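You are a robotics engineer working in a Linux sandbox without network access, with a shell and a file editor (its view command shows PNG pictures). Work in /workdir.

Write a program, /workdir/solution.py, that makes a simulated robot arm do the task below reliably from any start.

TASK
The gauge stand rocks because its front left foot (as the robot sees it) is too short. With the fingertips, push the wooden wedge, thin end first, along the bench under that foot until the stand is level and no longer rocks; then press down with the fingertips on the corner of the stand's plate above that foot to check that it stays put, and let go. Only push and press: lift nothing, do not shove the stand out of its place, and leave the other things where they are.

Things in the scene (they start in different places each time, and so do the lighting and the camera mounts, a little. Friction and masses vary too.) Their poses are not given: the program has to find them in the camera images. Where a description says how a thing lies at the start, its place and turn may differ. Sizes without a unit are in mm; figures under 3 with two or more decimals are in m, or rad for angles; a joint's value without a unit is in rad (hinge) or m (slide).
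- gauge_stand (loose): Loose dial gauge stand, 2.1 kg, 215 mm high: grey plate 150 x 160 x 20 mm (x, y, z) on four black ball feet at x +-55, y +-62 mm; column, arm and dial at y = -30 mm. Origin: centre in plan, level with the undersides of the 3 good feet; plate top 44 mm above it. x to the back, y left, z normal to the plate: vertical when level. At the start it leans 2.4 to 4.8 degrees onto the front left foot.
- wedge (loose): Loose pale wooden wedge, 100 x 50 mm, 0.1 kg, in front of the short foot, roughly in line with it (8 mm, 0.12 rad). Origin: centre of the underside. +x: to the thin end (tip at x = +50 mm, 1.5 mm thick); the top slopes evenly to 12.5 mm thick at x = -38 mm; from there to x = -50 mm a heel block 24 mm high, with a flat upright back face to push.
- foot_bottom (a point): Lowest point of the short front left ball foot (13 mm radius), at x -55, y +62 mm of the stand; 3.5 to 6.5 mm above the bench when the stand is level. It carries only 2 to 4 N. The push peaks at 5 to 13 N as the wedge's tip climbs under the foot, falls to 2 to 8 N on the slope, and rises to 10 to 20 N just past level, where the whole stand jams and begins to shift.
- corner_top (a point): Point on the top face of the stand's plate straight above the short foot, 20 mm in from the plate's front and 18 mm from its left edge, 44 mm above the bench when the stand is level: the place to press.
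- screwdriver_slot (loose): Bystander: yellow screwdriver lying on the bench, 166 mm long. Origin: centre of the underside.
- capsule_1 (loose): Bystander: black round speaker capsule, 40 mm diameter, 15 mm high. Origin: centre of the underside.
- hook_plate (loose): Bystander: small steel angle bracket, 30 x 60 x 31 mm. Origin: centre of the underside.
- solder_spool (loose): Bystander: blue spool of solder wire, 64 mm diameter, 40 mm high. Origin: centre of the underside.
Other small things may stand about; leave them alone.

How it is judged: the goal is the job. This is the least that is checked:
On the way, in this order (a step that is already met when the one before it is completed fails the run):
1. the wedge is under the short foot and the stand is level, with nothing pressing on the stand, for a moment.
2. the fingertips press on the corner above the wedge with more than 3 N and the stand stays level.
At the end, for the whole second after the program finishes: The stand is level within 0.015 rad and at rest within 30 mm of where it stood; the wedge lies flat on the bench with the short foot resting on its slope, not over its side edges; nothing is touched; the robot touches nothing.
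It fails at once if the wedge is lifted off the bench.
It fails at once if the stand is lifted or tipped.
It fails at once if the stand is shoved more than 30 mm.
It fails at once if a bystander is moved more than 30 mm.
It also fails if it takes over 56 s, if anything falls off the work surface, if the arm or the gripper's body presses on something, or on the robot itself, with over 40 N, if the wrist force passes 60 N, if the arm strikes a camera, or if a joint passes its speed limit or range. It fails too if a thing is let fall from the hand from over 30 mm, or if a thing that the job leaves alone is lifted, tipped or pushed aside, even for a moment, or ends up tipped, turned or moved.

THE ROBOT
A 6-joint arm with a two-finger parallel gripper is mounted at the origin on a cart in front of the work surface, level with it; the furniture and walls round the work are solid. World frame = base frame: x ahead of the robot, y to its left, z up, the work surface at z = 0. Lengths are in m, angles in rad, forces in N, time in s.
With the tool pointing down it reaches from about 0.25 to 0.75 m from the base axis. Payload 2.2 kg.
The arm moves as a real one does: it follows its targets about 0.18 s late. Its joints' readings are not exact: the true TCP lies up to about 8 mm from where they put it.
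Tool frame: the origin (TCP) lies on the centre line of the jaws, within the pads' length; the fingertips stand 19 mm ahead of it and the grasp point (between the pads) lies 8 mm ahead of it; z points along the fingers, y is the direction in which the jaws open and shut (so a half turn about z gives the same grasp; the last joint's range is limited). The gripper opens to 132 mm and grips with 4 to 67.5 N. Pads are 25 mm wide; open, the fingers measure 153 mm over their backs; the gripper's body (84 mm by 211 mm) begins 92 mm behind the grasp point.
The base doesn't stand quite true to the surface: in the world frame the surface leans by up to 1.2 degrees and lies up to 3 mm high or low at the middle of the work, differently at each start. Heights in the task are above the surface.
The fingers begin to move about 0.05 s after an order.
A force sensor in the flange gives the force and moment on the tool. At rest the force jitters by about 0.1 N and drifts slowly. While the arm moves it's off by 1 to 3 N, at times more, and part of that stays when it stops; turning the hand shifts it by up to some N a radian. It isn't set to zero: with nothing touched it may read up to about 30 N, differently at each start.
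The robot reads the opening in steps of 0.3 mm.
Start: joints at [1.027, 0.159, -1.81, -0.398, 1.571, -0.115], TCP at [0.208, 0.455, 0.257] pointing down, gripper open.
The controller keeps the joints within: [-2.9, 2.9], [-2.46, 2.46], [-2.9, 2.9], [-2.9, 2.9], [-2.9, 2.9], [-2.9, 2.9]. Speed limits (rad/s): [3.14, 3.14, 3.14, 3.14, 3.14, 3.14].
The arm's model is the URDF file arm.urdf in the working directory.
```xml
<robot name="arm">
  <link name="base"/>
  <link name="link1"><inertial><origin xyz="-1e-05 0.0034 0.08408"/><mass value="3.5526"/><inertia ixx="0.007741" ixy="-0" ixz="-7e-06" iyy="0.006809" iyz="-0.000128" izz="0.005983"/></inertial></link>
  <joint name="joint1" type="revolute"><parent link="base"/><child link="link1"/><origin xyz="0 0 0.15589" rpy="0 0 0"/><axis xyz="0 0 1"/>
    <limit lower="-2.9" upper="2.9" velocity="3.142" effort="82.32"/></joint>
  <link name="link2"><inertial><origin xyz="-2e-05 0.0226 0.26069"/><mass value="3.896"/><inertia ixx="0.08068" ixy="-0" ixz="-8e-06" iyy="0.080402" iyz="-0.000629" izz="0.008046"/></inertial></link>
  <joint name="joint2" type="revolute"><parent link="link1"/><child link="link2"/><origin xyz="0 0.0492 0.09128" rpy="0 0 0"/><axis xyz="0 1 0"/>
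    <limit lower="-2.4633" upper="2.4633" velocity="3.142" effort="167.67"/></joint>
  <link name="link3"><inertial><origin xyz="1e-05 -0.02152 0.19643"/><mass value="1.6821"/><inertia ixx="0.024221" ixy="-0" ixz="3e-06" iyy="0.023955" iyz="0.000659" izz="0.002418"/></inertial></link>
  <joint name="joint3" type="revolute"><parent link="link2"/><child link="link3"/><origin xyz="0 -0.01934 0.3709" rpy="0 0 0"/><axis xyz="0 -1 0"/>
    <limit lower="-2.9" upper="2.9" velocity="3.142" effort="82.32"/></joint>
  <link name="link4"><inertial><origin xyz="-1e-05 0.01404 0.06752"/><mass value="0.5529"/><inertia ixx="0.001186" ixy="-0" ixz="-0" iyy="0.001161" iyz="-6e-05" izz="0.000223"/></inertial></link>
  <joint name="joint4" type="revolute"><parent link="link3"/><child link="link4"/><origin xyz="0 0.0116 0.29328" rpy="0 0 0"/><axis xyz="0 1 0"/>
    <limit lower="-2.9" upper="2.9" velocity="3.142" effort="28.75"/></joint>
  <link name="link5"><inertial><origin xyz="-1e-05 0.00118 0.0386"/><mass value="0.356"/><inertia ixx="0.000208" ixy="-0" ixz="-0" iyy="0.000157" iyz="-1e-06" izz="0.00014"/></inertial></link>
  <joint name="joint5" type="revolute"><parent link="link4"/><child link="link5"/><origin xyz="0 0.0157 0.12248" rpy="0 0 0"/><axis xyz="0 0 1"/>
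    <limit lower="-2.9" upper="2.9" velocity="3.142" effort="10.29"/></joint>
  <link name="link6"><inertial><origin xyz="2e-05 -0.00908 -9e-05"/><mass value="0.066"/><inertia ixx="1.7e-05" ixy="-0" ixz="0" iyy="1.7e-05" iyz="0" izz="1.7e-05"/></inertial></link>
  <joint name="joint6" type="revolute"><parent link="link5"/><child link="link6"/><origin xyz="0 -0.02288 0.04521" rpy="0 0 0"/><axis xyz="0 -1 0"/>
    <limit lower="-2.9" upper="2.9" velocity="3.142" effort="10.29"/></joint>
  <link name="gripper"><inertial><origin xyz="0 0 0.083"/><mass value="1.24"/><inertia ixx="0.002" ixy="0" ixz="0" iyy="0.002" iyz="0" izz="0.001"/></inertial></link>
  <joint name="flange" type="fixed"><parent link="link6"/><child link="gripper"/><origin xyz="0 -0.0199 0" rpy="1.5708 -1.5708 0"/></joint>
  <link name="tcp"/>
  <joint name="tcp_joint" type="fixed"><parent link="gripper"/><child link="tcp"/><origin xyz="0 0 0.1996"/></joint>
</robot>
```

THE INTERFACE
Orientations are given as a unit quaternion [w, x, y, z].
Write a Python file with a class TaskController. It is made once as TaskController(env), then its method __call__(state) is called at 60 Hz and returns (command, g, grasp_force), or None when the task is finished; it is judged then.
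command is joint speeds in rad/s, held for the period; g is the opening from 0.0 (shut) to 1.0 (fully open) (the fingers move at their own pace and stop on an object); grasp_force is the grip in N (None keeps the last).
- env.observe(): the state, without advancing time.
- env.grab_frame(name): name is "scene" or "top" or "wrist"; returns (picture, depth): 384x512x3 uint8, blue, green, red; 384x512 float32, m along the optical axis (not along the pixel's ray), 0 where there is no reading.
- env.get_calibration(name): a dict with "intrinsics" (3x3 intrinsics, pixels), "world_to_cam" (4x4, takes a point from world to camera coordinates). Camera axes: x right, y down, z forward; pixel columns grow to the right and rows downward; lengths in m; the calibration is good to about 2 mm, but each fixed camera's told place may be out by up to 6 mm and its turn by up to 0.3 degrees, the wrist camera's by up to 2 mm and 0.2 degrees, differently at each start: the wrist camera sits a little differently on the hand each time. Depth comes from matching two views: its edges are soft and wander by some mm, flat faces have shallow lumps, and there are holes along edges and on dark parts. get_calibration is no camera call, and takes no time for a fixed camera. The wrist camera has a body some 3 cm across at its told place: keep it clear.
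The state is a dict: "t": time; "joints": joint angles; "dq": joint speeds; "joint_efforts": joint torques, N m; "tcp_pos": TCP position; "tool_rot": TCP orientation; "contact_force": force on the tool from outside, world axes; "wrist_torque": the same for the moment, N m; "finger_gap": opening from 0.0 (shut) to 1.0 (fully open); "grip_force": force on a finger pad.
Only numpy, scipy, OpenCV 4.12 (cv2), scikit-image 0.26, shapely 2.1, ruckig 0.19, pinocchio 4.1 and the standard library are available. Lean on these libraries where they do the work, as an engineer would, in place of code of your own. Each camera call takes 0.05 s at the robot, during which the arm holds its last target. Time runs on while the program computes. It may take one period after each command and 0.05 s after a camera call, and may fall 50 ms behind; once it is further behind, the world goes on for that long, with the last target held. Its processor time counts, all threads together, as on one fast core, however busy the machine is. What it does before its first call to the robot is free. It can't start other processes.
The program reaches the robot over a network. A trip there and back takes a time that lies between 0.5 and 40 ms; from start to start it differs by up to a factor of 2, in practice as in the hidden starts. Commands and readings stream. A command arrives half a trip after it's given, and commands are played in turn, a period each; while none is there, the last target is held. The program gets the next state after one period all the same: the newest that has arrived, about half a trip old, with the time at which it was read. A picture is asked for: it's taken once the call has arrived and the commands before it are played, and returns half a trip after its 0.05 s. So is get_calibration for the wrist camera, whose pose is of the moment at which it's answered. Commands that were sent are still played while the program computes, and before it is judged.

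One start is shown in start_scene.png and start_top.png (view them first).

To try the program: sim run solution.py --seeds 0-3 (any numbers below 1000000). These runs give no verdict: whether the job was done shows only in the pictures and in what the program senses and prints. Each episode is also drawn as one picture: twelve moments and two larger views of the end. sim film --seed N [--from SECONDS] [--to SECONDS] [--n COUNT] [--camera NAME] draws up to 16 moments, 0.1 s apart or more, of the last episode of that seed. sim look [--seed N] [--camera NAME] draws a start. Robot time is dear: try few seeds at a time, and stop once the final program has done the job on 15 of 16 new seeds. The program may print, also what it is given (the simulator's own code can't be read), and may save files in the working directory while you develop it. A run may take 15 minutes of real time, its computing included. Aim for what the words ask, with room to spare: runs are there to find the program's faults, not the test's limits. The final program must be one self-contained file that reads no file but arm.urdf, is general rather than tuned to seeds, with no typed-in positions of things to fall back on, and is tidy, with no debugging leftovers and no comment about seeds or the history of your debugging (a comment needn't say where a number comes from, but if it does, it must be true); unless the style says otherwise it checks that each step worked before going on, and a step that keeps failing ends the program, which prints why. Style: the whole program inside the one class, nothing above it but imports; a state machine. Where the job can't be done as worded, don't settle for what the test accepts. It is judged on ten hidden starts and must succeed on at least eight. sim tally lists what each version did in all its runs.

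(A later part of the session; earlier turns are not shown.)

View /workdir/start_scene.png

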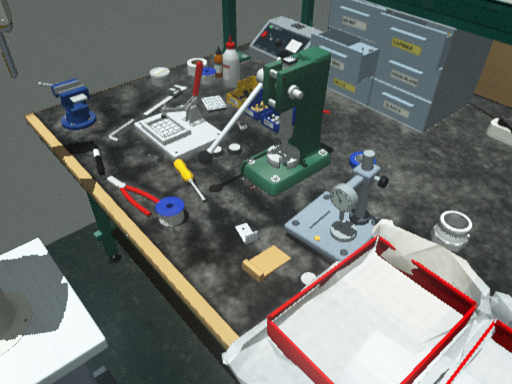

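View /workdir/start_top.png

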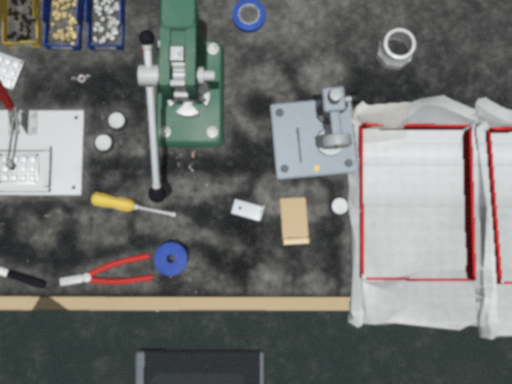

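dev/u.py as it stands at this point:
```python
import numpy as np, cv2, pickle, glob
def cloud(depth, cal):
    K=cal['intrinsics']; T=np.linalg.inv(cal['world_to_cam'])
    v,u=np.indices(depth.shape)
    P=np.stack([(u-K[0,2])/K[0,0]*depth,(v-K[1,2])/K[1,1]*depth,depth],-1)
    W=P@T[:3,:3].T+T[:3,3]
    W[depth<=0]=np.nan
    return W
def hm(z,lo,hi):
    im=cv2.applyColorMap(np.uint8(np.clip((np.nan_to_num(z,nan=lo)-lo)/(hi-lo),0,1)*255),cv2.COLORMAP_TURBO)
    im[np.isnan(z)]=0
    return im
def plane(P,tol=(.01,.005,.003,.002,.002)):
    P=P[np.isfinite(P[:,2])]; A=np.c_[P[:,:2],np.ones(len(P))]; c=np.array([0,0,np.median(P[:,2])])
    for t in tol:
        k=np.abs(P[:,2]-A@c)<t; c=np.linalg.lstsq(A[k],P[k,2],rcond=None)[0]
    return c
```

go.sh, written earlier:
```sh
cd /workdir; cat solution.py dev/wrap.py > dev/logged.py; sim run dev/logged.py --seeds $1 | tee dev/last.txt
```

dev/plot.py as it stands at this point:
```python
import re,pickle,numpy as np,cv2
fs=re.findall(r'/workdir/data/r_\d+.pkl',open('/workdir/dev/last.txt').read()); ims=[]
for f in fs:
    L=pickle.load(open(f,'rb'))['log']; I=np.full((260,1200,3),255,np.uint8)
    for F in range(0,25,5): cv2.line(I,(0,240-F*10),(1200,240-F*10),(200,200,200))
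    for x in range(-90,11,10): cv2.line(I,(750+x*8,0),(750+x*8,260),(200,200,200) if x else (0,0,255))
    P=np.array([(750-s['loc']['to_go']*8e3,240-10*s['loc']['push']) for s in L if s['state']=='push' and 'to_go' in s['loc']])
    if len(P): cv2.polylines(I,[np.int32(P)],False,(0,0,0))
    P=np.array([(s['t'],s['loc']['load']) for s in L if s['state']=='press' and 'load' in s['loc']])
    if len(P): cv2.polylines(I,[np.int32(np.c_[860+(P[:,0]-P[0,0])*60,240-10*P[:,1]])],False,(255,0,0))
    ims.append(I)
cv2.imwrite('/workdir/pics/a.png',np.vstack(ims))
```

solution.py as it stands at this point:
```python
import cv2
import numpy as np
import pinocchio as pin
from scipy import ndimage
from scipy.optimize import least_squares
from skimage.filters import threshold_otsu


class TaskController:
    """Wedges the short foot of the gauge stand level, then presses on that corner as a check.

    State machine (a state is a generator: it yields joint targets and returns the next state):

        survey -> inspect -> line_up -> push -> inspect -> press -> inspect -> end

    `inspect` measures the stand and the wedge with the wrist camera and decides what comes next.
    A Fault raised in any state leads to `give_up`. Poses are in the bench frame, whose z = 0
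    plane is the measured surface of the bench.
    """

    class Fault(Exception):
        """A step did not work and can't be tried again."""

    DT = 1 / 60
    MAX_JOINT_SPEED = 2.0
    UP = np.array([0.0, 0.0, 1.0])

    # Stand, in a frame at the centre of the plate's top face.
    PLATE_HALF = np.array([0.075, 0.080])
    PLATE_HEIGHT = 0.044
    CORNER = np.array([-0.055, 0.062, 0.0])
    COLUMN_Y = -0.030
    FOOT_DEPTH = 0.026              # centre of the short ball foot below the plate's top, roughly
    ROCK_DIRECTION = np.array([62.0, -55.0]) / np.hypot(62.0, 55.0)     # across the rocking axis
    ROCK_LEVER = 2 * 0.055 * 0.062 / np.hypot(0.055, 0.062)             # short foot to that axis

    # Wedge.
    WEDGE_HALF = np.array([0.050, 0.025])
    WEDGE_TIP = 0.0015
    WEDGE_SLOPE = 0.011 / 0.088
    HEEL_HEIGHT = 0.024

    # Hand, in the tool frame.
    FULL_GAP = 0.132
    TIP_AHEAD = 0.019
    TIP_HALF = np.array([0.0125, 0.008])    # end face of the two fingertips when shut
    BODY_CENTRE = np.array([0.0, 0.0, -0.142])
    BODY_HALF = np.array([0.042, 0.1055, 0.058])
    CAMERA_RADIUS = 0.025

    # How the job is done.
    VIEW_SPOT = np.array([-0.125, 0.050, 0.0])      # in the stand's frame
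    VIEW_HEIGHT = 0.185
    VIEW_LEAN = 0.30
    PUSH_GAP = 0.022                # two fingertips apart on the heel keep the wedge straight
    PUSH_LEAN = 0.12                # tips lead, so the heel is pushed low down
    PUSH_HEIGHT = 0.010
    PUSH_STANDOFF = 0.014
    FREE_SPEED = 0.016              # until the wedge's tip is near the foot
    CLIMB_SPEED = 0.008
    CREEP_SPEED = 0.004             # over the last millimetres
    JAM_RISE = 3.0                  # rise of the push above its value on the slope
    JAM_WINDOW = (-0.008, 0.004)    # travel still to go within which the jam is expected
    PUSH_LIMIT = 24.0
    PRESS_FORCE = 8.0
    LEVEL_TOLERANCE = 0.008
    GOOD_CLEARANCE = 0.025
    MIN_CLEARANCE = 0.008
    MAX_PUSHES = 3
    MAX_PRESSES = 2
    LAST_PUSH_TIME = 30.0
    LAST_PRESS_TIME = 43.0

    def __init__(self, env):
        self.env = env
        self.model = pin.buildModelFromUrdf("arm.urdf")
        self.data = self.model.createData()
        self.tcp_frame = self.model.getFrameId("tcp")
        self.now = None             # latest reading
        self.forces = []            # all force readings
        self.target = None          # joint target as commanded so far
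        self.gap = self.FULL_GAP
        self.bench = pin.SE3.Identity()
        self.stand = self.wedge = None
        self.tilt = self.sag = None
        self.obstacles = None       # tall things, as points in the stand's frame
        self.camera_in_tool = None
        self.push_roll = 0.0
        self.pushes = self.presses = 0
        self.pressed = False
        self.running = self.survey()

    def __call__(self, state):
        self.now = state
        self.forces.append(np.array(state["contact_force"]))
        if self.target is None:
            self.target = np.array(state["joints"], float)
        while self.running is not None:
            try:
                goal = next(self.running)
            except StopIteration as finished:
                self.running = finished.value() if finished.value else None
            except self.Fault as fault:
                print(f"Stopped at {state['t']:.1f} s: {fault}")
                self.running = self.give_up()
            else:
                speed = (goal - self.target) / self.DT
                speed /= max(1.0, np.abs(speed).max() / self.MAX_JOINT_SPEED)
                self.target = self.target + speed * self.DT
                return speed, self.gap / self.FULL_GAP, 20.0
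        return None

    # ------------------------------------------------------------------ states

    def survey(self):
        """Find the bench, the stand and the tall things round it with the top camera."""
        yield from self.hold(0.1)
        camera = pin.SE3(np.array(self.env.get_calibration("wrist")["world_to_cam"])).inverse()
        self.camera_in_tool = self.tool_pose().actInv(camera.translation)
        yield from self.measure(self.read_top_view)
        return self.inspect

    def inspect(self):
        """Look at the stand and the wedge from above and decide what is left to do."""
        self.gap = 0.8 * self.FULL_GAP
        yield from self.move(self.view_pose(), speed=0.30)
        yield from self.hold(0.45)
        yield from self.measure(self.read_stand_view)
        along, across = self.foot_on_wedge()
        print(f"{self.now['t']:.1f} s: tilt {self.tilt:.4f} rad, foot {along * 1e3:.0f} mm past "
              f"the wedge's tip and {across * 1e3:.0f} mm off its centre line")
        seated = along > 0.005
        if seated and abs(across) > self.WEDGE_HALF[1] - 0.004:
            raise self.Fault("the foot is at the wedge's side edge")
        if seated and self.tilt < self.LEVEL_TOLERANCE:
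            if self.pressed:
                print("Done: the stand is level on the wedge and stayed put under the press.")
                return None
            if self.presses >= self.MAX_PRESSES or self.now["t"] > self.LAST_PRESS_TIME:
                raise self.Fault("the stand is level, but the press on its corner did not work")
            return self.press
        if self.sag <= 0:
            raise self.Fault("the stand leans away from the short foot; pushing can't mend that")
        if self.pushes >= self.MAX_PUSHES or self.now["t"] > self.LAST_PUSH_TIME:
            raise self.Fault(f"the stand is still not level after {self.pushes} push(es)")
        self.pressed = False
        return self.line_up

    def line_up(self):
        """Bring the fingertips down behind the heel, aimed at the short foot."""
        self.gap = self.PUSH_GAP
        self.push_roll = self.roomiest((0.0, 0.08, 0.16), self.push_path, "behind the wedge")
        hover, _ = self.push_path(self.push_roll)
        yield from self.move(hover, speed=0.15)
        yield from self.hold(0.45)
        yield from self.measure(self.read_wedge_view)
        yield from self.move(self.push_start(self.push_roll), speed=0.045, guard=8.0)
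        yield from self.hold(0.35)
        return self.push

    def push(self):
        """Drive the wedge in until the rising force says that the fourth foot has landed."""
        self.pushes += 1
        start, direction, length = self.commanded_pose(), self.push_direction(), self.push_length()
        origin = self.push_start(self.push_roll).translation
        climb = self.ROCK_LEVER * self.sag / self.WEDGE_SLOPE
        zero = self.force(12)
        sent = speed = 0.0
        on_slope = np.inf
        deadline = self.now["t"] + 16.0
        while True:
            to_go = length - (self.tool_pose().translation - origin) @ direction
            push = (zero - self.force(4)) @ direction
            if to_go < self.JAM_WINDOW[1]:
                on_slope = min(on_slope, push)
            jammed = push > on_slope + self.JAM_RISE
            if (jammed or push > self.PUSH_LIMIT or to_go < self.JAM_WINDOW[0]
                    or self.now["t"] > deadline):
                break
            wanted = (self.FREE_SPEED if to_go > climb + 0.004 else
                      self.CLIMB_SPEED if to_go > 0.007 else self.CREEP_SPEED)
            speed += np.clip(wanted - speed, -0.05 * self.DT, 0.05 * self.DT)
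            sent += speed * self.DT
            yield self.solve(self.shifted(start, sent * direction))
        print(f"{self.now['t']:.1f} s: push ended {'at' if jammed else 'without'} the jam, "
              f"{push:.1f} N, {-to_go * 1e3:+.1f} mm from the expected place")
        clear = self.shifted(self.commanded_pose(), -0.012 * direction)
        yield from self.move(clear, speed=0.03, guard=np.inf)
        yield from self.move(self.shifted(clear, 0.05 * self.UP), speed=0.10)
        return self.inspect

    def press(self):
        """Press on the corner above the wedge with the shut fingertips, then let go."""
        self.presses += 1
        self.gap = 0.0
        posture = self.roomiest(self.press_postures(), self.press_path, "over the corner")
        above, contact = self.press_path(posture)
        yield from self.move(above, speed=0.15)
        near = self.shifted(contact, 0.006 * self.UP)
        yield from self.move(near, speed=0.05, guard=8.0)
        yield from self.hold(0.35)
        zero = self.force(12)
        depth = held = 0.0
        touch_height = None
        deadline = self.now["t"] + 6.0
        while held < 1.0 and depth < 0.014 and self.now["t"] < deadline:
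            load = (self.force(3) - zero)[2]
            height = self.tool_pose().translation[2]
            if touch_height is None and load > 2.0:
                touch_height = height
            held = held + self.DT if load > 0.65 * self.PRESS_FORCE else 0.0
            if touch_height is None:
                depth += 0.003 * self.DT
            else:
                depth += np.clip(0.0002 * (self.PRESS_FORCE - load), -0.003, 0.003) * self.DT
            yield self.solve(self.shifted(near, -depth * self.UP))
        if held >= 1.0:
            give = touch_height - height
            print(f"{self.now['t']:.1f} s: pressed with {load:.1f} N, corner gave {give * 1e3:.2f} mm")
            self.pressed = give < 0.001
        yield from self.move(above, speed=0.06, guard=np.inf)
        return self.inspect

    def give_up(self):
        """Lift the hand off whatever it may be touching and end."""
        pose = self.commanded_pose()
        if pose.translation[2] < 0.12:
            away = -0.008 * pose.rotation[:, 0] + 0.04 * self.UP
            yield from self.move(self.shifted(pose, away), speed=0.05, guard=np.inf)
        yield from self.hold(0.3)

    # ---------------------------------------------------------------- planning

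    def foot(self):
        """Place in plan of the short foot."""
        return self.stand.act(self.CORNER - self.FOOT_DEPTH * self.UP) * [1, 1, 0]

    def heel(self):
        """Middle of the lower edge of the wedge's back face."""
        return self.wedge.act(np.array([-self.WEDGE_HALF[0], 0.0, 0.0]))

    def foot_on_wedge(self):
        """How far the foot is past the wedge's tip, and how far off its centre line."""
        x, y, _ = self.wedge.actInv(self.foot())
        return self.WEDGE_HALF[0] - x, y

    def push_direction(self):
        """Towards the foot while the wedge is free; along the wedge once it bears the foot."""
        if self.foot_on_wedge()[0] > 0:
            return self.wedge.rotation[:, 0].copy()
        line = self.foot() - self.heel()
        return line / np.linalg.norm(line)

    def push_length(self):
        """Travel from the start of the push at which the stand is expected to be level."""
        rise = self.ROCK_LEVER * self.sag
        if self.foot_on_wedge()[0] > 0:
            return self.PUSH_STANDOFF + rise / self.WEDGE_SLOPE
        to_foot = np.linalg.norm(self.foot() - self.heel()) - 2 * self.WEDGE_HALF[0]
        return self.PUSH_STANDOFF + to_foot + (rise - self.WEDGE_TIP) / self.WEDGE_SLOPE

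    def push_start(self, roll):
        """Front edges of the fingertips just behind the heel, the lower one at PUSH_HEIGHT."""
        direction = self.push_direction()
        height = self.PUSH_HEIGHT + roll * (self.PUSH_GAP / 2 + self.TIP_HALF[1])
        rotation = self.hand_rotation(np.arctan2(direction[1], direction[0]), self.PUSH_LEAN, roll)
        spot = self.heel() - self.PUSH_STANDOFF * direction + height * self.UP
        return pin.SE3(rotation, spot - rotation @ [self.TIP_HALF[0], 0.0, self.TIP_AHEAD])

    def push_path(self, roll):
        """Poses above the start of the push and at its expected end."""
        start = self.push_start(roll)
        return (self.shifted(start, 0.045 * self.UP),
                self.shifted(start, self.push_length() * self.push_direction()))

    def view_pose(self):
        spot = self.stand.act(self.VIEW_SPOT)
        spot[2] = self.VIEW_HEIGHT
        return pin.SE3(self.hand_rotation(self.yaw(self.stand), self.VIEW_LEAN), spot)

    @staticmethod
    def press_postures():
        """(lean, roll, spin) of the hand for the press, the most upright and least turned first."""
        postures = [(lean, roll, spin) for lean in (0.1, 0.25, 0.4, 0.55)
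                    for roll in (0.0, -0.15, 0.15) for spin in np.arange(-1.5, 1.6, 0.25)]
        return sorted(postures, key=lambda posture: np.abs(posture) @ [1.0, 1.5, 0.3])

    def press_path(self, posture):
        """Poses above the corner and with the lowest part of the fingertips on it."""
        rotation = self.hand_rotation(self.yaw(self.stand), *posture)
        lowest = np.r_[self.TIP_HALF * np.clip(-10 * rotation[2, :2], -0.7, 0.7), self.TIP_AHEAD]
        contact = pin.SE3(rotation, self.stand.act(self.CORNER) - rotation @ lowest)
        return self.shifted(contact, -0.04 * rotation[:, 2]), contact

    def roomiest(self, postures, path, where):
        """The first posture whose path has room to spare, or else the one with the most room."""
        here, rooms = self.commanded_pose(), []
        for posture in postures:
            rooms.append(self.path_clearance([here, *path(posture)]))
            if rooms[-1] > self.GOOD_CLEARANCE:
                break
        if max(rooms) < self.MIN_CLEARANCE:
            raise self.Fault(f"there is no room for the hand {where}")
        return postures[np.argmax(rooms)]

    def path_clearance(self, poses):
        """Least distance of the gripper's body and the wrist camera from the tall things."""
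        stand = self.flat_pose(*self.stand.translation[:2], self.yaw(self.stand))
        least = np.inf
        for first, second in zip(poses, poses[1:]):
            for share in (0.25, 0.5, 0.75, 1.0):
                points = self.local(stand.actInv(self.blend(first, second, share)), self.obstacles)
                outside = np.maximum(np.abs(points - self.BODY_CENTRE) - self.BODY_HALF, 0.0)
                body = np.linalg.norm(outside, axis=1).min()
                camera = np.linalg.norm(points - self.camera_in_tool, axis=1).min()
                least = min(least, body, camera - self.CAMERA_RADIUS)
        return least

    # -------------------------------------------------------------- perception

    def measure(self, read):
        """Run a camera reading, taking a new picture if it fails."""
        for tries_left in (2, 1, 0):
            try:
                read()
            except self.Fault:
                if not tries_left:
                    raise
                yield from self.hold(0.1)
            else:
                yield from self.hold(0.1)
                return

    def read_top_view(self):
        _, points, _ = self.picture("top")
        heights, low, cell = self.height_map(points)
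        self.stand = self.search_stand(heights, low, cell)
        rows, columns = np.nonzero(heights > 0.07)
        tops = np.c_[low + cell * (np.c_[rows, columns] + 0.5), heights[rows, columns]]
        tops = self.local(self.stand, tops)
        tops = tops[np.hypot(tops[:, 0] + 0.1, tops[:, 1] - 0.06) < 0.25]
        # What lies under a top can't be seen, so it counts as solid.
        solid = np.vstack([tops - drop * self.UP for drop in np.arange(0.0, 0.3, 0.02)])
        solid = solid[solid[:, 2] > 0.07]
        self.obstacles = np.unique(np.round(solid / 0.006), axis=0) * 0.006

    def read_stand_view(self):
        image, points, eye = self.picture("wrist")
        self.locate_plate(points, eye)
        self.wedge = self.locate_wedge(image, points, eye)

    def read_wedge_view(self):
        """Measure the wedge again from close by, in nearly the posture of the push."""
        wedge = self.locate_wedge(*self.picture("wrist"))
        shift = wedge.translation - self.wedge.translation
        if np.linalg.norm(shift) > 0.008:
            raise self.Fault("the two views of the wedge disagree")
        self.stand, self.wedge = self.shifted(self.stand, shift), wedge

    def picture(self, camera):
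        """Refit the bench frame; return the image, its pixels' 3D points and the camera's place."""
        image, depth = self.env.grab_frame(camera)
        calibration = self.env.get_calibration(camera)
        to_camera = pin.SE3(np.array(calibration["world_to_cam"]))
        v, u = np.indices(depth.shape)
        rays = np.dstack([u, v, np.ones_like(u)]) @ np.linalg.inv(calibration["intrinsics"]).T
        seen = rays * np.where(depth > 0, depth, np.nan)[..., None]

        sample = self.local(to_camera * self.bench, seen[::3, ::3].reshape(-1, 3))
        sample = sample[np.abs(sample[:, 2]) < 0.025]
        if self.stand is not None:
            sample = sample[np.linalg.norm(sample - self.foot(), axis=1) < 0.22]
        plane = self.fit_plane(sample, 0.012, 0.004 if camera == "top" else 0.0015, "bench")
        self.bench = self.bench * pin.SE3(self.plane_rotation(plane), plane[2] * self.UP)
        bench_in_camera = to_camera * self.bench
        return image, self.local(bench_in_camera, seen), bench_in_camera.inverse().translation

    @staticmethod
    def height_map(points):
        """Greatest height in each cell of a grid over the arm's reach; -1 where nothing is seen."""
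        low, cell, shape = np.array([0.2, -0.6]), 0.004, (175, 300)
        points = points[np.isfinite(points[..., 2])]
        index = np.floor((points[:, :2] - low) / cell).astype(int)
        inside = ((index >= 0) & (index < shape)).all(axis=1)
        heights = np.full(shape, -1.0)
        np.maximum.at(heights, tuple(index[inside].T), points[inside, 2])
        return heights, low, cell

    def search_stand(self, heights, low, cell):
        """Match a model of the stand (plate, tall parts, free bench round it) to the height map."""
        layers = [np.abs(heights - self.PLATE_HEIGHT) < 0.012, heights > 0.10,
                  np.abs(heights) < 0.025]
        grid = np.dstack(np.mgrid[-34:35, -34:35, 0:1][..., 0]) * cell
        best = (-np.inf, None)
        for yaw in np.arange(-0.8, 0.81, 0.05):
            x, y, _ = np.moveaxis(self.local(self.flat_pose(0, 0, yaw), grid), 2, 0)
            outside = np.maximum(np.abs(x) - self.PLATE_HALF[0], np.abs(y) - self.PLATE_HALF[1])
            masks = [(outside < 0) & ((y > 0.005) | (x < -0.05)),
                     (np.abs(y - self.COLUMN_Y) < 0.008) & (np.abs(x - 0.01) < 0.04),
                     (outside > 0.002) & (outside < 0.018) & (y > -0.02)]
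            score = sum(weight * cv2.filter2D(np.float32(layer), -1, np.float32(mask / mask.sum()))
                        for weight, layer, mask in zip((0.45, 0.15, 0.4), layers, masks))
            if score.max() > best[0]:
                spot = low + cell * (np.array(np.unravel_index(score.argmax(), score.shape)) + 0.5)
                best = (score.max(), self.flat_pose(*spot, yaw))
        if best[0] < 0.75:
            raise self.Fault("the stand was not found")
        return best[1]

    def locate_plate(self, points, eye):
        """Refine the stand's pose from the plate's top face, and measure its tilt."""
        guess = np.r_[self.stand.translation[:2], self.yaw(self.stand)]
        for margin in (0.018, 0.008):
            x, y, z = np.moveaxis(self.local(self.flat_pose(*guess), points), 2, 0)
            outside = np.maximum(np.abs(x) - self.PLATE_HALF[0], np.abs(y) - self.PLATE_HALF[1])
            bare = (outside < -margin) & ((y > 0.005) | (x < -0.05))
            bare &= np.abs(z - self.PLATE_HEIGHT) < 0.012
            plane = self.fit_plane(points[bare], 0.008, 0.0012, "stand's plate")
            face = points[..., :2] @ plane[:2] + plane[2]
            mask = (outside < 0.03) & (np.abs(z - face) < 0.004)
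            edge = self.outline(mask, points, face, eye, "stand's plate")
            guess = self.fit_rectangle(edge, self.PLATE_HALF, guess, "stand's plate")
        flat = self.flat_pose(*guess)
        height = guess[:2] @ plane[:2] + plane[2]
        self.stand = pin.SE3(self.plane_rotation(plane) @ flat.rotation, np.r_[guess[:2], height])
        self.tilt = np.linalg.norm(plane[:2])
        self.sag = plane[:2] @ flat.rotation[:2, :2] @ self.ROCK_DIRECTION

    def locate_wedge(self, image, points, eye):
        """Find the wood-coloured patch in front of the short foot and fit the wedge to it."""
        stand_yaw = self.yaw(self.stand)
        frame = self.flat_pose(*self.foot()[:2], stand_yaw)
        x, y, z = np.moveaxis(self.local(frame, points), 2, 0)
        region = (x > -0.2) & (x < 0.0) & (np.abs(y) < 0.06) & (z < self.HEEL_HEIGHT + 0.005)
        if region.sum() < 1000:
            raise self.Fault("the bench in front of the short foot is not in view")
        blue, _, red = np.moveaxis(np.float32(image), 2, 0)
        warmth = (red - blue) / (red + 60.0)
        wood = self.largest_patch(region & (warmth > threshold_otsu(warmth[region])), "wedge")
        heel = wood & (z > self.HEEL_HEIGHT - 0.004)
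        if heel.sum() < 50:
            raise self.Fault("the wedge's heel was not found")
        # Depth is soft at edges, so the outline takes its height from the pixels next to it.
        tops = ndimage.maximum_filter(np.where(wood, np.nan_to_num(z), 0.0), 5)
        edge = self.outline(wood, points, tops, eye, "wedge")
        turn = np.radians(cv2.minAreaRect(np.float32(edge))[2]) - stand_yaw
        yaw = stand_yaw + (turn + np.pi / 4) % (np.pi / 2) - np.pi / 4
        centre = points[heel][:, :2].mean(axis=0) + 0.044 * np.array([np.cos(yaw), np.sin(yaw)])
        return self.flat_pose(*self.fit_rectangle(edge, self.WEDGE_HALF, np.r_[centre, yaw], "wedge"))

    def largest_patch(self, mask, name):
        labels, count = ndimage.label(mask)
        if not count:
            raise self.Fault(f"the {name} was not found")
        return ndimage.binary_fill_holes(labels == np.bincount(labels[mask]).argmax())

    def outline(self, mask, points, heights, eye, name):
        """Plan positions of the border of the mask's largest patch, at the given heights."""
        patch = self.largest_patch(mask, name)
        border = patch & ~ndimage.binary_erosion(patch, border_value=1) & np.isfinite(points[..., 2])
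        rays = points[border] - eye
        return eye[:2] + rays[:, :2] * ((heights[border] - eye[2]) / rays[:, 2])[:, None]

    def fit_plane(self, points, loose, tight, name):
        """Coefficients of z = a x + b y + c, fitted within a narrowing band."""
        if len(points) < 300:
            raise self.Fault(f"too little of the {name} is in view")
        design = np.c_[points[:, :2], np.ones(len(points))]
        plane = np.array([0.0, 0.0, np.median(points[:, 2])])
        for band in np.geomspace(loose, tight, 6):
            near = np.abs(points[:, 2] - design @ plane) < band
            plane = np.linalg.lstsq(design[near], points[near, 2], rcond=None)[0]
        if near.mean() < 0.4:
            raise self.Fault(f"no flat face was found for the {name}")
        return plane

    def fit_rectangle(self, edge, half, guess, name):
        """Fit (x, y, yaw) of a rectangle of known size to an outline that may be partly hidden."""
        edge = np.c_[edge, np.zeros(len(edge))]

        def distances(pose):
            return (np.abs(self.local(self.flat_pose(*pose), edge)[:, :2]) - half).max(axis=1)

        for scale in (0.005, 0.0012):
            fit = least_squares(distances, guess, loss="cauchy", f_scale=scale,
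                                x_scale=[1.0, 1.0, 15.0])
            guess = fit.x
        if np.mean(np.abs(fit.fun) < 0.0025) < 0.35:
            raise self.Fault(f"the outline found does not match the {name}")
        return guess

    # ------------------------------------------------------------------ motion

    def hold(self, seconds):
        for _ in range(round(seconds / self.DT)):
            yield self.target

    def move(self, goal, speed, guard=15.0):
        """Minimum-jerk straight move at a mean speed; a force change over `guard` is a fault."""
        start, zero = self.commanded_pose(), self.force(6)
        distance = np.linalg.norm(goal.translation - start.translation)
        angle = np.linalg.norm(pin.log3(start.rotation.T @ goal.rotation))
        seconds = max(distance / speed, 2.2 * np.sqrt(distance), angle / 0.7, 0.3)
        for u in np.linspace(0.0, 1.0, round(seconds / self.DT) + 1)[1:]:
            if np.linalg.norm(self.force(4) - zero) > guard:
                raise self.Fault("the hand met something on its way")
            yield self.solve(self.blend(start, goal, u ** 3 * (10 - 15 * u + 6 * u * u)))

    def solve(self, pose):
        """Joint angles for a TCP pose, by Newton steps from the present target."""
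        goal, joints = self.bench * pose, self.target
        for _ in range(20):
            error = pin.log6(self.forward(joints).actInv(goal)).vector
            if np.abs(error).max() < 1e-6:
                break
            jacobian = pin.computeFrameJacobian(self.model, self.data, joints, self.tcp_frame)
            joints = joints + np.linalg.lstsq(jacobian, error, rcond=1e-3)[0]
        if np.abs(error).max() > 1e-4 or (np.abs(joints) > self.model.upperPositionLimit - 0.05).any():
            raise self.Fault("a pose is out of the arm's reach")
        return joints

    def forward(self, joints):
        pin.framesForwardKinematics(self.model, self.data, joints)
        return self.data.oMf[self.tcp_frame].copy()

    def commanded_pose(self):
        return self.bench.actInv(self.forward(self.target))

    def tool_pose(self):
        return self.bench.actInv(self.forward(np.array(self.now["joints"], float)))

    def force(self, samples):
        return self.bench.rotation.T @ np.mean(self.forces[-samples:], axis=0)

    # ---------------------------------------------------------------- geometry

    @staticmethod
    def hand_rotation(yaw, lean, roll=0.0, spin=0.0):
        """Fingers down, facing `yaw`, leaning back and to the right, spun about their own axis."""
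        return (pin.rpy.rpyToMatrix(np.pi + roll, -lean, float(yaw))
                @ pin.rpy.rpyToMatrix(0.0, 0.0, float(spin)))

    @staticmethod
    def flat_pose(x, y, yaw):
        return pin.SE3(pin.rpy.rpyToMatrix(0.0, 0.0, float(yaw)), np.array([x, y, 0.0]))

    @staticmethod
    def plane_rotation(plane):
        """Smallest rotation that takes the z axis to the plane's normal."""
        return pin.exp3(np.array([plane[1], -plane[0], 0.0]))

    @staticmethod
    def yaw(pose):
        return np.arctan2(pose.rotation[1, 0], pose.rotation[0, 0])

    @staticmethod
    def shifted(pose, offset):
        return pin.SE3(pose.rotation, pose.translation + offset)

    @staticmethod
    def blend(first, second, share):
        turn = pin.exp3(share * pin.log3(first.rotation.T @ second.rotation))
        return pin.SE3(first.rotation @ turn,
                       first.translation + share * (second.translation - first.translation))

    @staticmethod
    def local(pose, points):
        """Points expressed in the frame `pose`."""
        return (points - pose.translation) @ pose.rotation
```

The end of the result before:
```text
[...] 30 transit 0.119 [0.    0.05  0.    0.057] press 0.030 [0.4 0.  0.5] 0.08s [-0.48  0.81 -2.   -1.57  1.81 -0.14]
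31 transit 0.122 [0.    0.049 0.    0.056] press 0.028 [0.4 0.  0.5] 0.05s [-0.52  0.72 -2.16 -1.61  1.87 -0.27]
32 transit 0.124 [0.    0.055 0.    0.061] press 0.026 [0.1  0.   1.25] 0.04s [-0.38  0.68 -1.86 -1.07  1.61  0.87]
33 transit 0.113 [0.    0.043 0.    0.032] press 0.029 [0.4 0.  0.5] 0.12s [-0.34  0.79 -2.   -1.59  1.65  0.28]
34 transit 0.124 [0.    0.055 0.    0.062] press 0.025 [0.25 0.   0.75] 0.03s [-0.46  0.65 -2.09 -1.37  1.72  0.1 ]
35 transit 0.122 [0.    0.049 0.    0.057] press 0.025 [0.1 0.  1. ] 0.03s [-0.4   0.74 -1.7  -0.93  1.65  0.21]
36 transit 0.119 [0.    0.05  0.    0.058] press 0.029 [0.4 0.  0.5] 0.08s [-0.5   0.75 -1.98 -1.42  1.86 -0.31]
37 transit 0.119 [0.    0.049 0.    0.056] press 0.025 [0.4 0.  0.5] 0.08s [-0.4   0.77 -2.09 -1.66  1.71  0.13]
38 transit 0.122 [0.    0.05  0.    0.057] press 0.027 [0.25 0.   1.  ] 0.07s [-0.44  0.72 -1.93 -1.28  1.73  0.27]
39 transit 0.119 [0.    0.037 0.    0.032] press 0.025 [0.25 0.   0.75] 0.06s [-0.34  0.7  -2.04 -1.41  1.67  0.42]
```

```bash
cd /workdir; bash dev/go.sh 12,19,22,28; python dev/plot.py
```

View /workdir/pics/a.png

```text
seed 12: ran (26.85 s, 0.92 s of it while the program computed)
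  peaks (forces smoothed over 0.04 s; joint_speed as a share of its limit): {'wrist_N': 14.44, 'joint_speed': 0.43}
  printed:
      stand [ 0.6785 -0.2092  0.0413] -0.188 sag 0.0541 wedge [ 0.5402 -0.1239] -0.096
    3.5 s: tilt 0.0541 rad, foot -48 mm past the wedge's tip and -6 mm off its centre line
      posture behind the wedge 0.0 room 0.046
      close view shift [-1.7  0.   0. ] 0.004 track [ 1.1 -0.4  1.1]
    15.4 s: push ended at the jam, 10.3 N, +0.6 mm from the expected place
      stand [ 0.6799 -0.2103  0.0413] -0.182 sag 0.0018 wedge [ 0.608  -0.1353] -0.139
    17.8 s: tilt 0.0022 rad, foot 21 mm past the wedge's tip and -0 mm off its centre line
      posture over the corner [0.55 0.15 0.5 ] room 0.027
    23.4 s: pressed with 6.9 N, corner gave 0.55 mm
      stand [ 0.6804 -0.2103  0.0413] -0.182 sag 0.0015 wedge [ 0.6077 -0.1349] -0.142
    25.5 s: tilt 0.0017 rad, foot 20 mm past the wedge's tip and -0 mm off its centre line
    Done: the stand is level on the wedge and stayed put under the press.
    /workdir/data/r_14196057.pkl
seed 19: ran (26.05 s, 0.67 s of it while the program computed)
  peaks (forces smoothed over 0.04 s; joint_speed as a share of its limit): {'wrist_N': 20.43, 'joint_speed': 0.57}
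  printed:
      stand [ 0.6474 -0.1909  0.0413] -0.17 sag 0.0526 wedge [ 0.5231 -0.1025] -0.216
    3.4 s: tilt 0.0526 rad, foot -34 mm past the wedge's tip and -1 mm off its centre line
      posture behind the wedge 0.16 room 0.032
      close view shift [-6.9  1.5  0. ] 0.004 track [ 1.1 -0.4  1.1]
    15.5 s: push ended at the jam, 11.6 N, +5.6 mm from the expected place
      stand [ 0.6484 -0.1924  0.0413] -0.173 sag 0.0029 wedge [ 0.5752 -0.1132] -0.212
    17.8 s: tilt 0.0030 rad, foot 19 mm past the wedge's tip and -2 mm off its centre line
      posture over the corner [0.55 0.   0.25] room 0.028
    22.7 s: pressed with 6.9 N, corner gave 0.44 mm
      stand [ 0.6486 -0.1928  0.0413] -0.172 sag 0.0020 wedge [ 0.5753 -0.1138] -0.211
    24.8 s: tilt 0.0021 rad, foot 19 mm past the wedge's tip and -2 mm off its centre line
    Done: the stand is level on the wedge and stayed put under the press.
    /workdir/data/r_14196748.pkl
seed 22: ran (5.53 s, 0.33 s of it while the program computed)
  peaks (forces smoothed over 0.04 s; joint_speed as a share of its limit): {'wrist_N': 1.13, 'joint_speed': 0.49}
  printed:
    Stopped at 3.8 s: the outline found does not match the stand's plate
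    /workdir/data/r_14181307.pkl
seed 28: ran (5.43 s, 0.46 s of it while the program computed)
  peaks (forces smoothed over 0.04 s; joint_speed as a share of its limit): {'wrist_N': 1.18, 'joint_speed': 0.56}
  printed:
    Stopped at 3.7 s: the wedge's heel was not found
    /workdir/data/r_14180812.pkl
seed 12 drawn, picture: /workdir/pics/film_42_12.png
seed 19 drawn, picture: /workdir/pics/film_42_19.png
seed 22 drawn, picture: /workdir/pics/film_42_22.png
seed 28 drawn, picture: /workdir/pics/film_42_28.png
4 run
```

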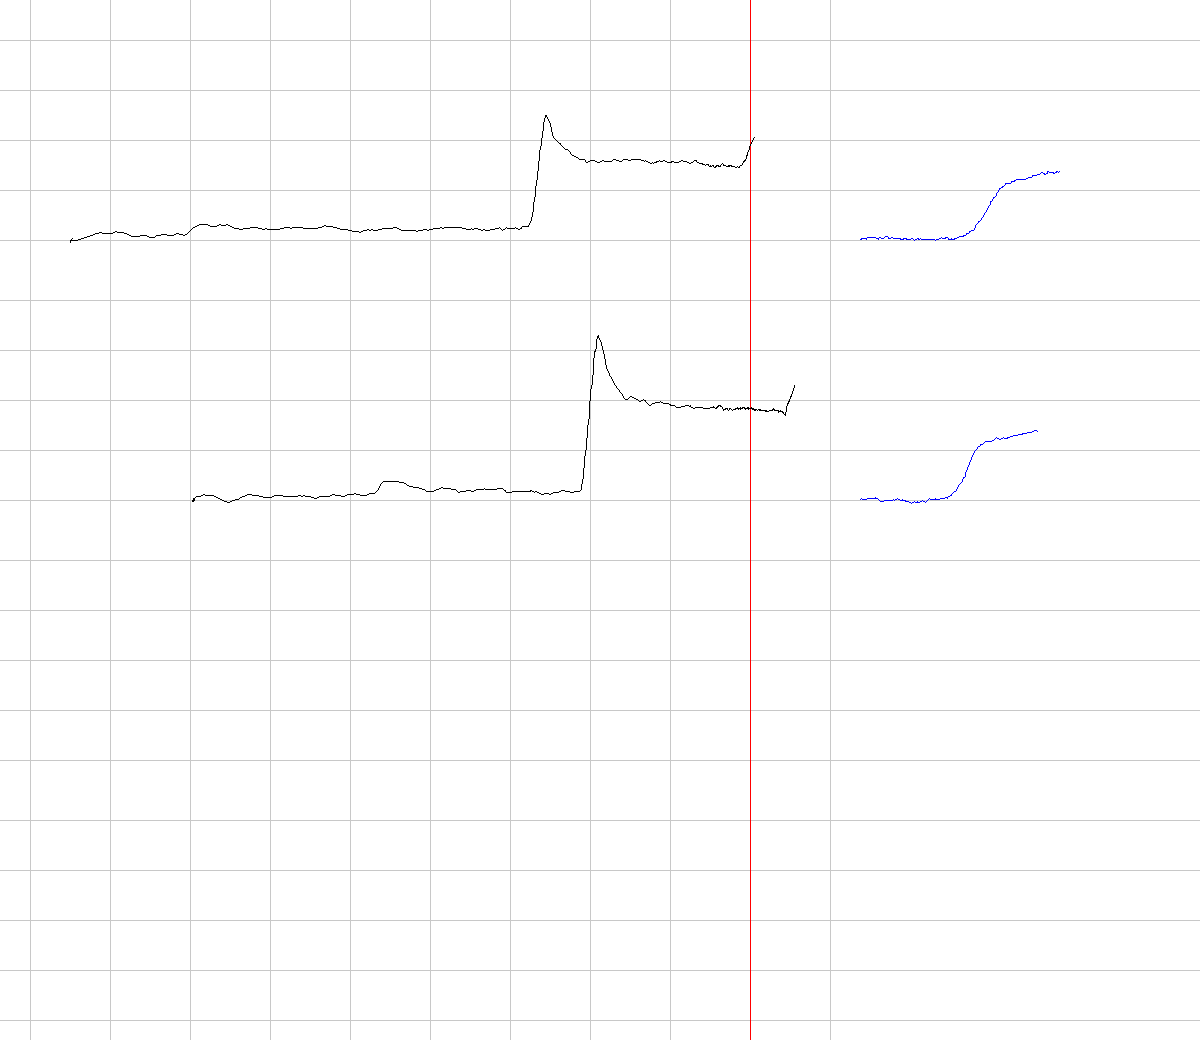

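```bash
cd /workdir; cat > dev/off3.py <<'E'
import sys,os,time,re; sys.path.insert(0,'/workdir/dev'); os.chdir('/workdir')
from u import *
exec(open('solution.py').read())
class Env:
    def grab_frame(s,n): return s.f[1]
    def get_calibration(s,n): return s.f[2]
class C(TaskController):
    def outline(s,mask,*a):
        s.masks.append(s.largest_patch(mask,'')); return super().outline(mask,*a)
    def largest_patch(s,m,n):
        r=super().largest_patch(m,n)
        if n=='wedge': s.masks.append(r)
        return r
rows=[]
for f,idx in [(a.split(':')[0],[int(i) for i in a.split(':')[1].split(',')]) for a in sys.argv[1:]]:
    d=pickle.load(open('data/r_%s.pkl'%f,'rb')); e=Env(); c=C(e)
    for i,e.f in enumerate(d['frames'][:max(idx)+1]):
        c.masks=[]
        try:
            if i==0: c.read_top_view()
            elif e.f[3]['tcp_pos'][2]>.13: c.read_stand_view()
            else: c.read_wedge_view()
        except c.Fault as x: print(f,i,x)
        if i in idx:
            im,P,_=c.picture('wrist'); o=im.copy()
            for m in c.masks: cv2.drawContours(o,cv2.findContours(np.uint8(m),0,1)[0],-1,(0,0,255),1)
            b,g,r=np.moveaxis(np.float32(im),2,0)
            rows.append(np.hstack([o,hm((r-b)/(r+60),-.1,.4),hm(P[...,2],-.005,.055)]))
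cv2.imwrite('pics/a.png',np.vstack(rows))
E
python dev/off3.py 14181307:1 14180812:1 14196748:1,2
```

View /workdir/pics/a.png

```text
14181307 1 the outline found does not match the stand's plate
14180812 1 the wedge's heel was not found
```

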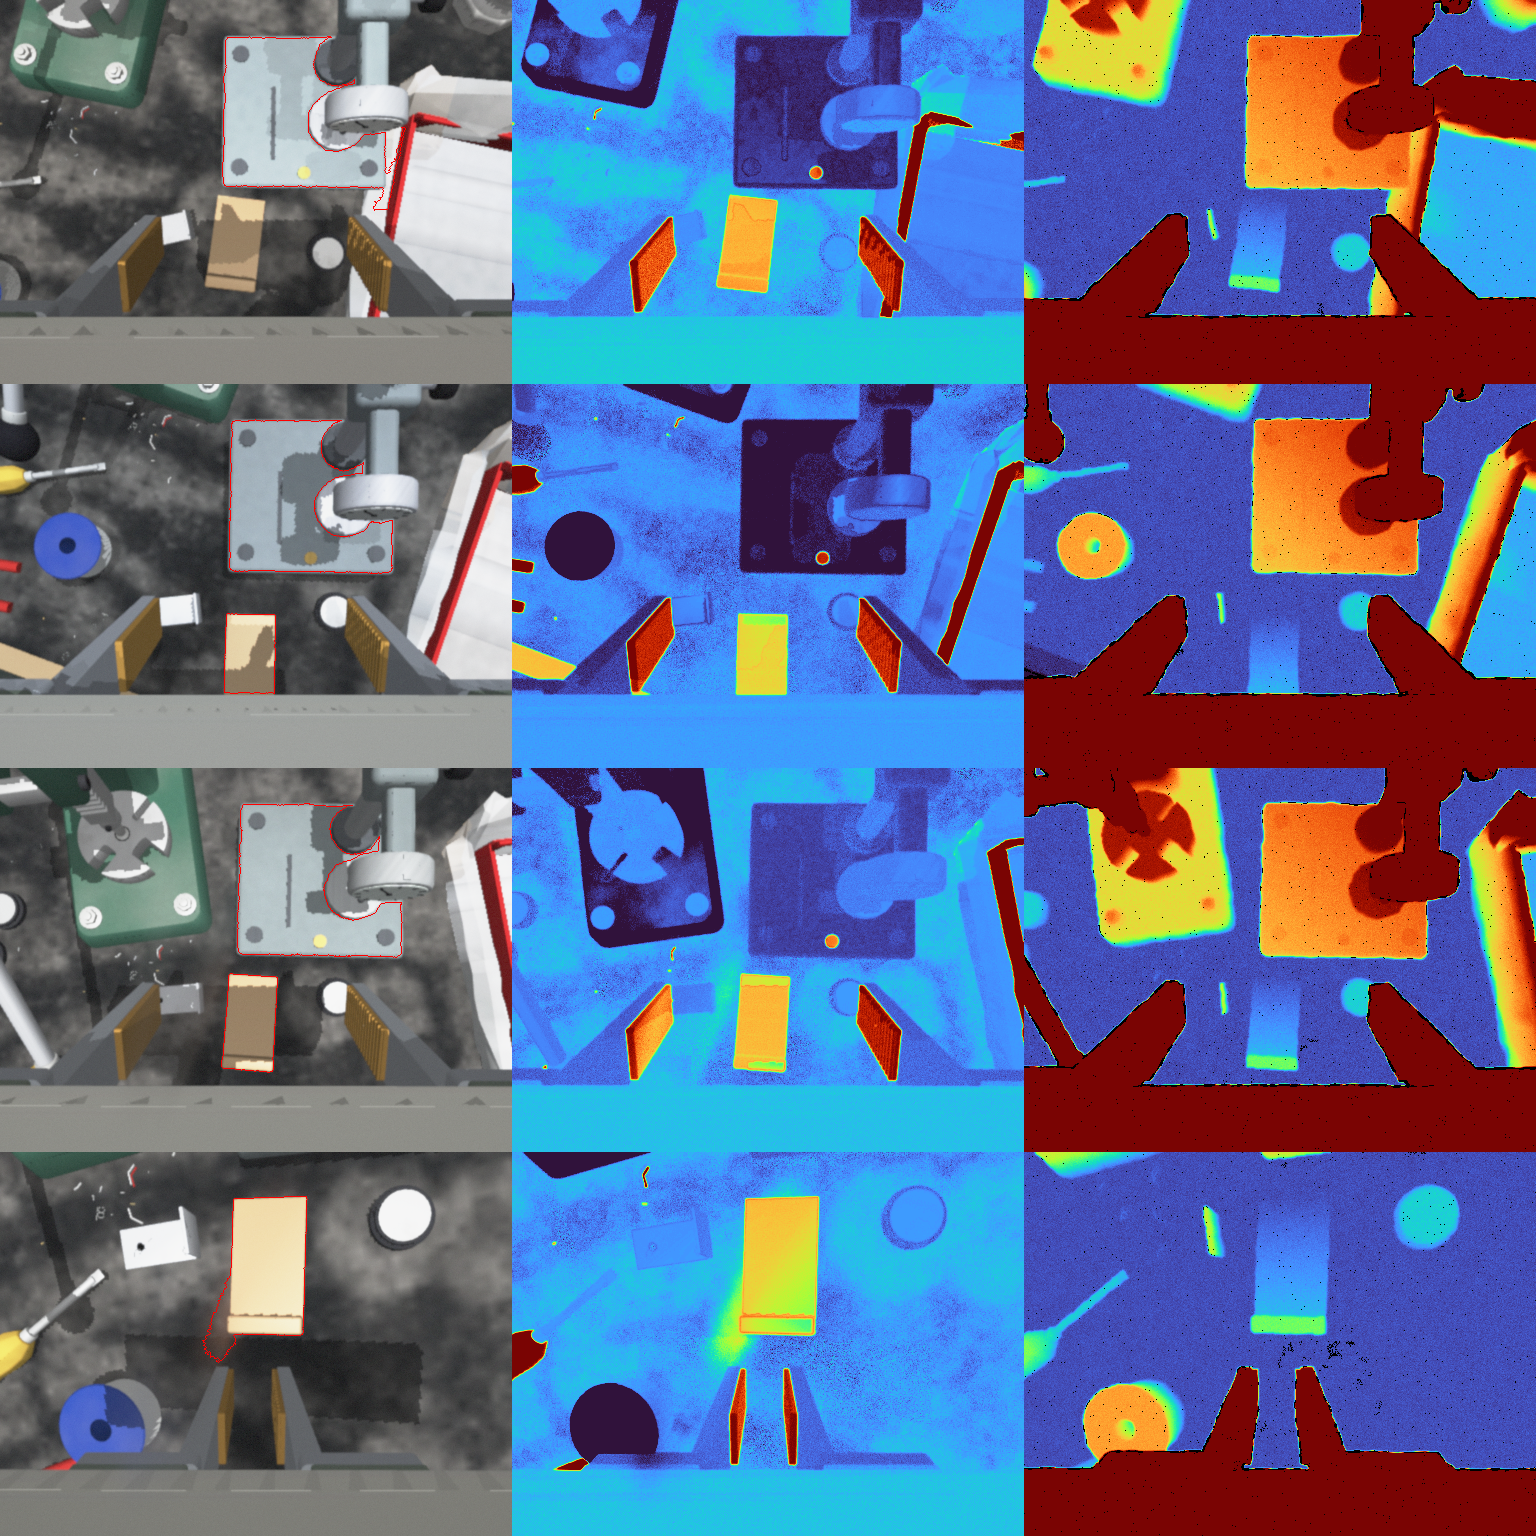

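```bash
cd /workdir; python - <<'E'
s=open('solution.py').read()
def rep(a,b):
    global s
    assert s.count(a)==1,a
    s=s.replace(a,b)
def between(a,b,new):
    global s
    i=s.index(a); j=s.index(b,i); s=s[:i]+new+s[j:]
rep("from skimage.filters import threshold_otsu\n","")
rep("[-0.125, 0.050, 0.0]","[-0.160, 0.050, 0.0]")
rep("VIEW_HEIGHT = 0.185","VIEW_HEIGHT = 0.205")
rep('''_, points, _ = self.picture("top")''','''points, _ = self.picture("top")''')
rep('''image, points, eye = self.picture("wrist")''','''points, eye = self.picture("wrist")''')
rep("self.locate_wedge(image, points, eye)","self.locate_wedge(points, eye)")
rep('''"""Refit the bench frame; return the image, its pixels' 3D points and the camera's place."""
        image, depth''','''"""Take a depth picture, refit the bench frame; return the points and the camera's place."""
        _, depth''')
rep("return image, self.local(","return self.local(")
between("            mask = (outside < 0.03)","            guess = self.fit_rect",'''            patch = self.largest_patch((outside < 0.02) & (np.abs(z - face) < 0.004), "stand's plate")
            # On the right the column and the dial hide the plate's edges.
            edge = self.outline(patch, (y > 0.005) | ((x < -0.05) & (y > -0.06)), points, face, eye)
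''')
between("    def locate_wedge","    def fit_plane",'''    def locate_wedge(self, points, eye):
        """Find the ramp in front of the short foot; fit the wedge to its sides and its heel."""
        yaw = self.yaw(self.stand)
        x, y, z = np.moveaxis(self.local(self.flat_pose(*self.foot()[:2], yaw), points), 2, 0)
        region = (x > -0.2) & (x < -0.025) & (np.abs(y) < 0.06) & (z < self.HEEL_HEIGHT + 0.005)
        heights = cv2.medianBlur(np.float32(np.where(region, z, 0.0)), 3)
        # Depth is soft at edges: an edge lies where the height has fallen to about a half.
        tops = ndimage.maximum_filter(heights, 7)
        patch = self.largest_patch(heights > np.maximum(0.003, 0.42 * tops), "wedge")
        heel = patch & (z > self.HEEL_HEIGHT - 0.004)
        if heel.sum() < 100:
            raise self.Fault("the wedge's heel was not found")
        edge = self.outline(patch, (tops > 0.006) & (x < -0.029), points, tops, eye)
        centre = np.median(points[heel][:, :2], axis=0) + 0.044 * np.array([np.cos(yaw), np.sin(yaw)])
        return self.flat_pose(*self.fit_rectangle(edge, self.WEDGE_HALF, np.r_[centre, yaw], "wedge"))

    def largest_patch(self, mask, name):
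        labels, count = ndimage.label(mask)
        if not count:
            raise self.Fault(f"the {name} was not found")
        return ndimage.binary_fill_holes(labels == np.bincount(labels[mask]).argmax())

    @staticmethod
    def outline(patch, trusted, points, heights, eye):
        """Plan positions of the trusted part of the patch's border, at the given heights."""
        border = trusted & patch & ~ndimage.binary_erosion(patch, border_value=1)
        rays = points[border] - eye
        return eye[:2] + rays[:, :2] * ((heights[border] - eye[2]) / rays[:, 2])[:, None]

''')
between("    def fit_rectangle","    # ------------------------------------------------------------------ motion",'''    def fit_rectangle(self, edge, half, guess, name):
        """Fit (x, y, yaw) of a rectangle of known size to an outline that may be partly hidden."""
        if len(edge) < 50:
            raise self.Fault(f"too little of the outline of the {name} is in view")
        edge = np.c_[edge, np.zeros(len(edge))]

        def distances(values):
            *pose, growth = values      # soft depth makes an outline a little too large or small
            inside = np.abs(self.local(self.flat_pose(*pose), edge)[:, :2])
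            return (inside - half).max(axis=1) - growth

        values = np.r_[guess, 0.0]
        for scale in (0.004, 0.001):
            fit = least_squares(distances, values, loss="cauchy", f_scale=scale,
                                x_scale=[1.0, 1.0, 15.0, 1.0])
            values = fit.x
        if np.mean(np.abs(fit.fun) < 0.002) < 0.6 or abs(values[3]) > 0.004:
            raise self.Fault(f"the outline found does not match the {name}")
        return values[:3]

''')
open('solution.py','w').write(s)
E
cat > dev/off4.py <<'E'
import sys,os,time,re; sys.path.insert(0,'/workdir/dev'); os.chdir('/workdir')
from u import *
exec(open('solution.py').read().replace("        if np.mean(np.abs(fit.fun)","        self.q[name[:1]]='%s in %.2f g %.1f n %d'%(name[:1],np.mean(np.abs(fit.fun)<.002),values[3]*1e3,len(edge))\n        if np.mean(np.abs(fit.fun)"))
class Env:
    def grab_frame(s,n): return s.f[1]
    def get_calibration(s,n): return s.f[2]
for f in (sys.argv[1:] or sorted(glob.glob('data/r_*'))):
    d=pickle.load(open(f,'rb')); e=Env(); c=TaskController(e); print(f)
    for i,e.f in enumerate(d['frames']):
        c.q={}
        try:
            if i==0: c.read_top_view(); continue
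            elif e.f[3]['tcp_pos'][2]>.13: c.read_stand_view()
            else: c.read_wedge_view()
            print(' ',i,(c.stand.translation[:2]*1e3).round(1),'%.3f sag %.4f'%(c.yaw(c.stand),c.sag),(c.heel()[:2]*1e3).round(1),'%.3f'%c.yaw(c.wedge),(np.array(c.foot_on_wedge())*1e3).round(1),list(c.q.values()))
        except c.Fault as x: print(' ',i,x,c.q)
E
python dev/off4.py
```

```text
data/r_14028802.pkl
  1 [ 572.9 -184.9] -0.192 sag 0.0706 [411.1 -92.3] -0.182 [-23.2  -0.6] ['s in 1.00 g -2.8 n 359', 'w in 0.99 g -0.8 n 148']
  2 [ 573.6 -185.2] -0.192 sag 0.0706 [411.8 -92.4] -0.185 [-23.2  -0.4] ['w in 1.00 g -0.5 n 207']
  3 [ 575.  -187.1] -0.199 sag -0.0018 [ 472.7 -104.8] -0.198 [38.5  1.5] ['s in 1.00 g -2.5 n 371', 'w in 1.00 g -0.6 n 111']
  4 [ 574.6 -187.6] -0.202 sag -0.0009 [ 473.2 -105.8] -0.179 [39.2  0.9] ['s in 1.00 g -2.6 n 370', 'w in 0.99 g -0.1 n 113']
data/r_14029200.pkl
  1 [ 657.4 -200. ] 0.372 sag 0.0518 [ 451.9 -210.2] 0.392 [-41.1  -7. ] ['s in 1.00 g -2.3 n 367', 'w in 1.00 g -0.4 n 148']
  2 [ 657.7 -199.9] 0.372 sag 0.0518 [ 451.9 -209.1] 0.372 [-41.3  -5.2] ['w in 1.00 g -0.4 n 213']
  3 [ 659.2 -200.6] 0.363 sag -0.0009 [ 515.7 -190. ] 0.322 [24.8  4.3] ['s in 1.00 g -2.4 n 374', 'w in 0.99 g -0.5 n 139']
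  4 [ 659.5 -200.5] 0.363 sag -0.0017 [ 515.9 -190.1] 0.324 [24.6  4.2] ['s in 1.00 g -2.3 n 379', 'w in 1.00 g -0.6 n 141']
data/r_14030230.pkl
  1 [ 661.8 -222.9] -0.087 sag 0.0712 [ 483.  -142.2] -0.114 [-31.9  -0.6] ['s in 1.00 g -2.8 n 357', 'w in 0.99 g -0.6 n 152']
  2 [ 661.6 -222.3] -0.087 sag 0.0712 [ 482.7 -141.8] -0.108 [-31.9  -1.1] ['w in 1.00 g -0.4 n 208']
  3 [ 664.6 -225.3] -0.101 sag -0.0022 [ 556.5 -152.7] -0.132 [40.2  2.5] ['s in 1.00 g -2.2 n 375', 'w in 0.99 g -0.5 n 107']
  4 [ 664.8 -225.8] -0.102 sag -0.0020 [ 556.  -152.9] -0.119 [39.4  1.6] ['s in 1.00 g -2.0 n 375', 'w in 1.00 g -0.7 n 107']
data/r_14180812.pkl
  1 the wedge's heel was not found {'s': 's in 1.00 g -2.7 n 365'}
  2 the wedge's heel was not found {'s': 's in 1.00 g -2.6 n 365'}
  3 the wedge's heel was not found {'s': 's in 1.00 g -2.6 n 364'}
data/r_14181307.pkl
  1 [ 639.5 -245.6] 0.185 sag 0.0574 [ 456.7 -209.2] 0.079 [-19.5   4.2] ['s in 1.00 g -2.8 n 362', 'w in 0.99 g -0.6 n 141']
  2 [ 639.6 -245.3] 0.192 sag 0.0566 [ 456.6 -209. ] 0.076 [-19.3   4.3] ['s in 1.00 g -2.9 n 361', 'w in 0.99 g -0.4 n 148']
  3 [ 639.5 -245.4] 0.185 sag 0.0573 [ 456.3 -208.8] 0.062 [-19.7   6. ] ['s in 1.00 g -2.8 n 361', 'w in 1.00 g -0.7 n 145']
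data/r_14196057.pkl
  1 [ 676.8 -206.4] -0.188 sag 0.0540 [ 490.2 -118.3] -0.123 [-46.3  -0.2] ['s in 1.00 g -2.5 n 358', 'w in 1.00 g -0.4 n 149']
  2 [ 676.4 -206.1] -0.188 sag 0.0540 [ 489.7 -119.5] -0.092 [-46.2  -3.1] ['w in 1.00 g -0.4 n 208']
  3 [ 678.5 -208.2] -0.184 sag 0.0022 [ 558.9 -128.3] -0.130 [22.5  1.1] ['s in 1.00 g -2.0 n 374', 'w in 1.00 g -0.7 n 143']
  4 [ 678.6 -207.8] -0.182 sag 0.0017 [ 559.3 -128. ] -0.137 [23.   1.7] ['s in 1.00 g -2.3 n 373', 'w in 0.98 g -0.5 n 142']
data/r_14196748.pkl
  1 [ 645.6 -188.3] -0.170 sag 0.0527 [475.6 -92. ] -0.210 [-30.1   0.1] ['s in 1.00 g -2.4 n 363', 'w in 1.00 g -0.6 n 143']
  2 [ 645.1 -188.1] -0.170 sag 0.0527 [475.1 -91.8] -0.210 [-30.1   0.2] ['w in 0.98 g -0.4 n 204']
  3 [ 646.8 -189.9] -0.173 sag 0.0028 [ 526.1 -103.4] -0.196 [21.1 -0.7] ['s in 1.00 g -2.3 n 371', 'w in 0.99 g -0.3 n 138']
  4 [ 646.9 -190.2] -0.171 sag 0.0020 [ 526.4 -103.3] -0.206 [21.3 -0.4] ['s in 1.00 g -2.4 n 374', 'w in 1.00 g -0.5 n 141']
```

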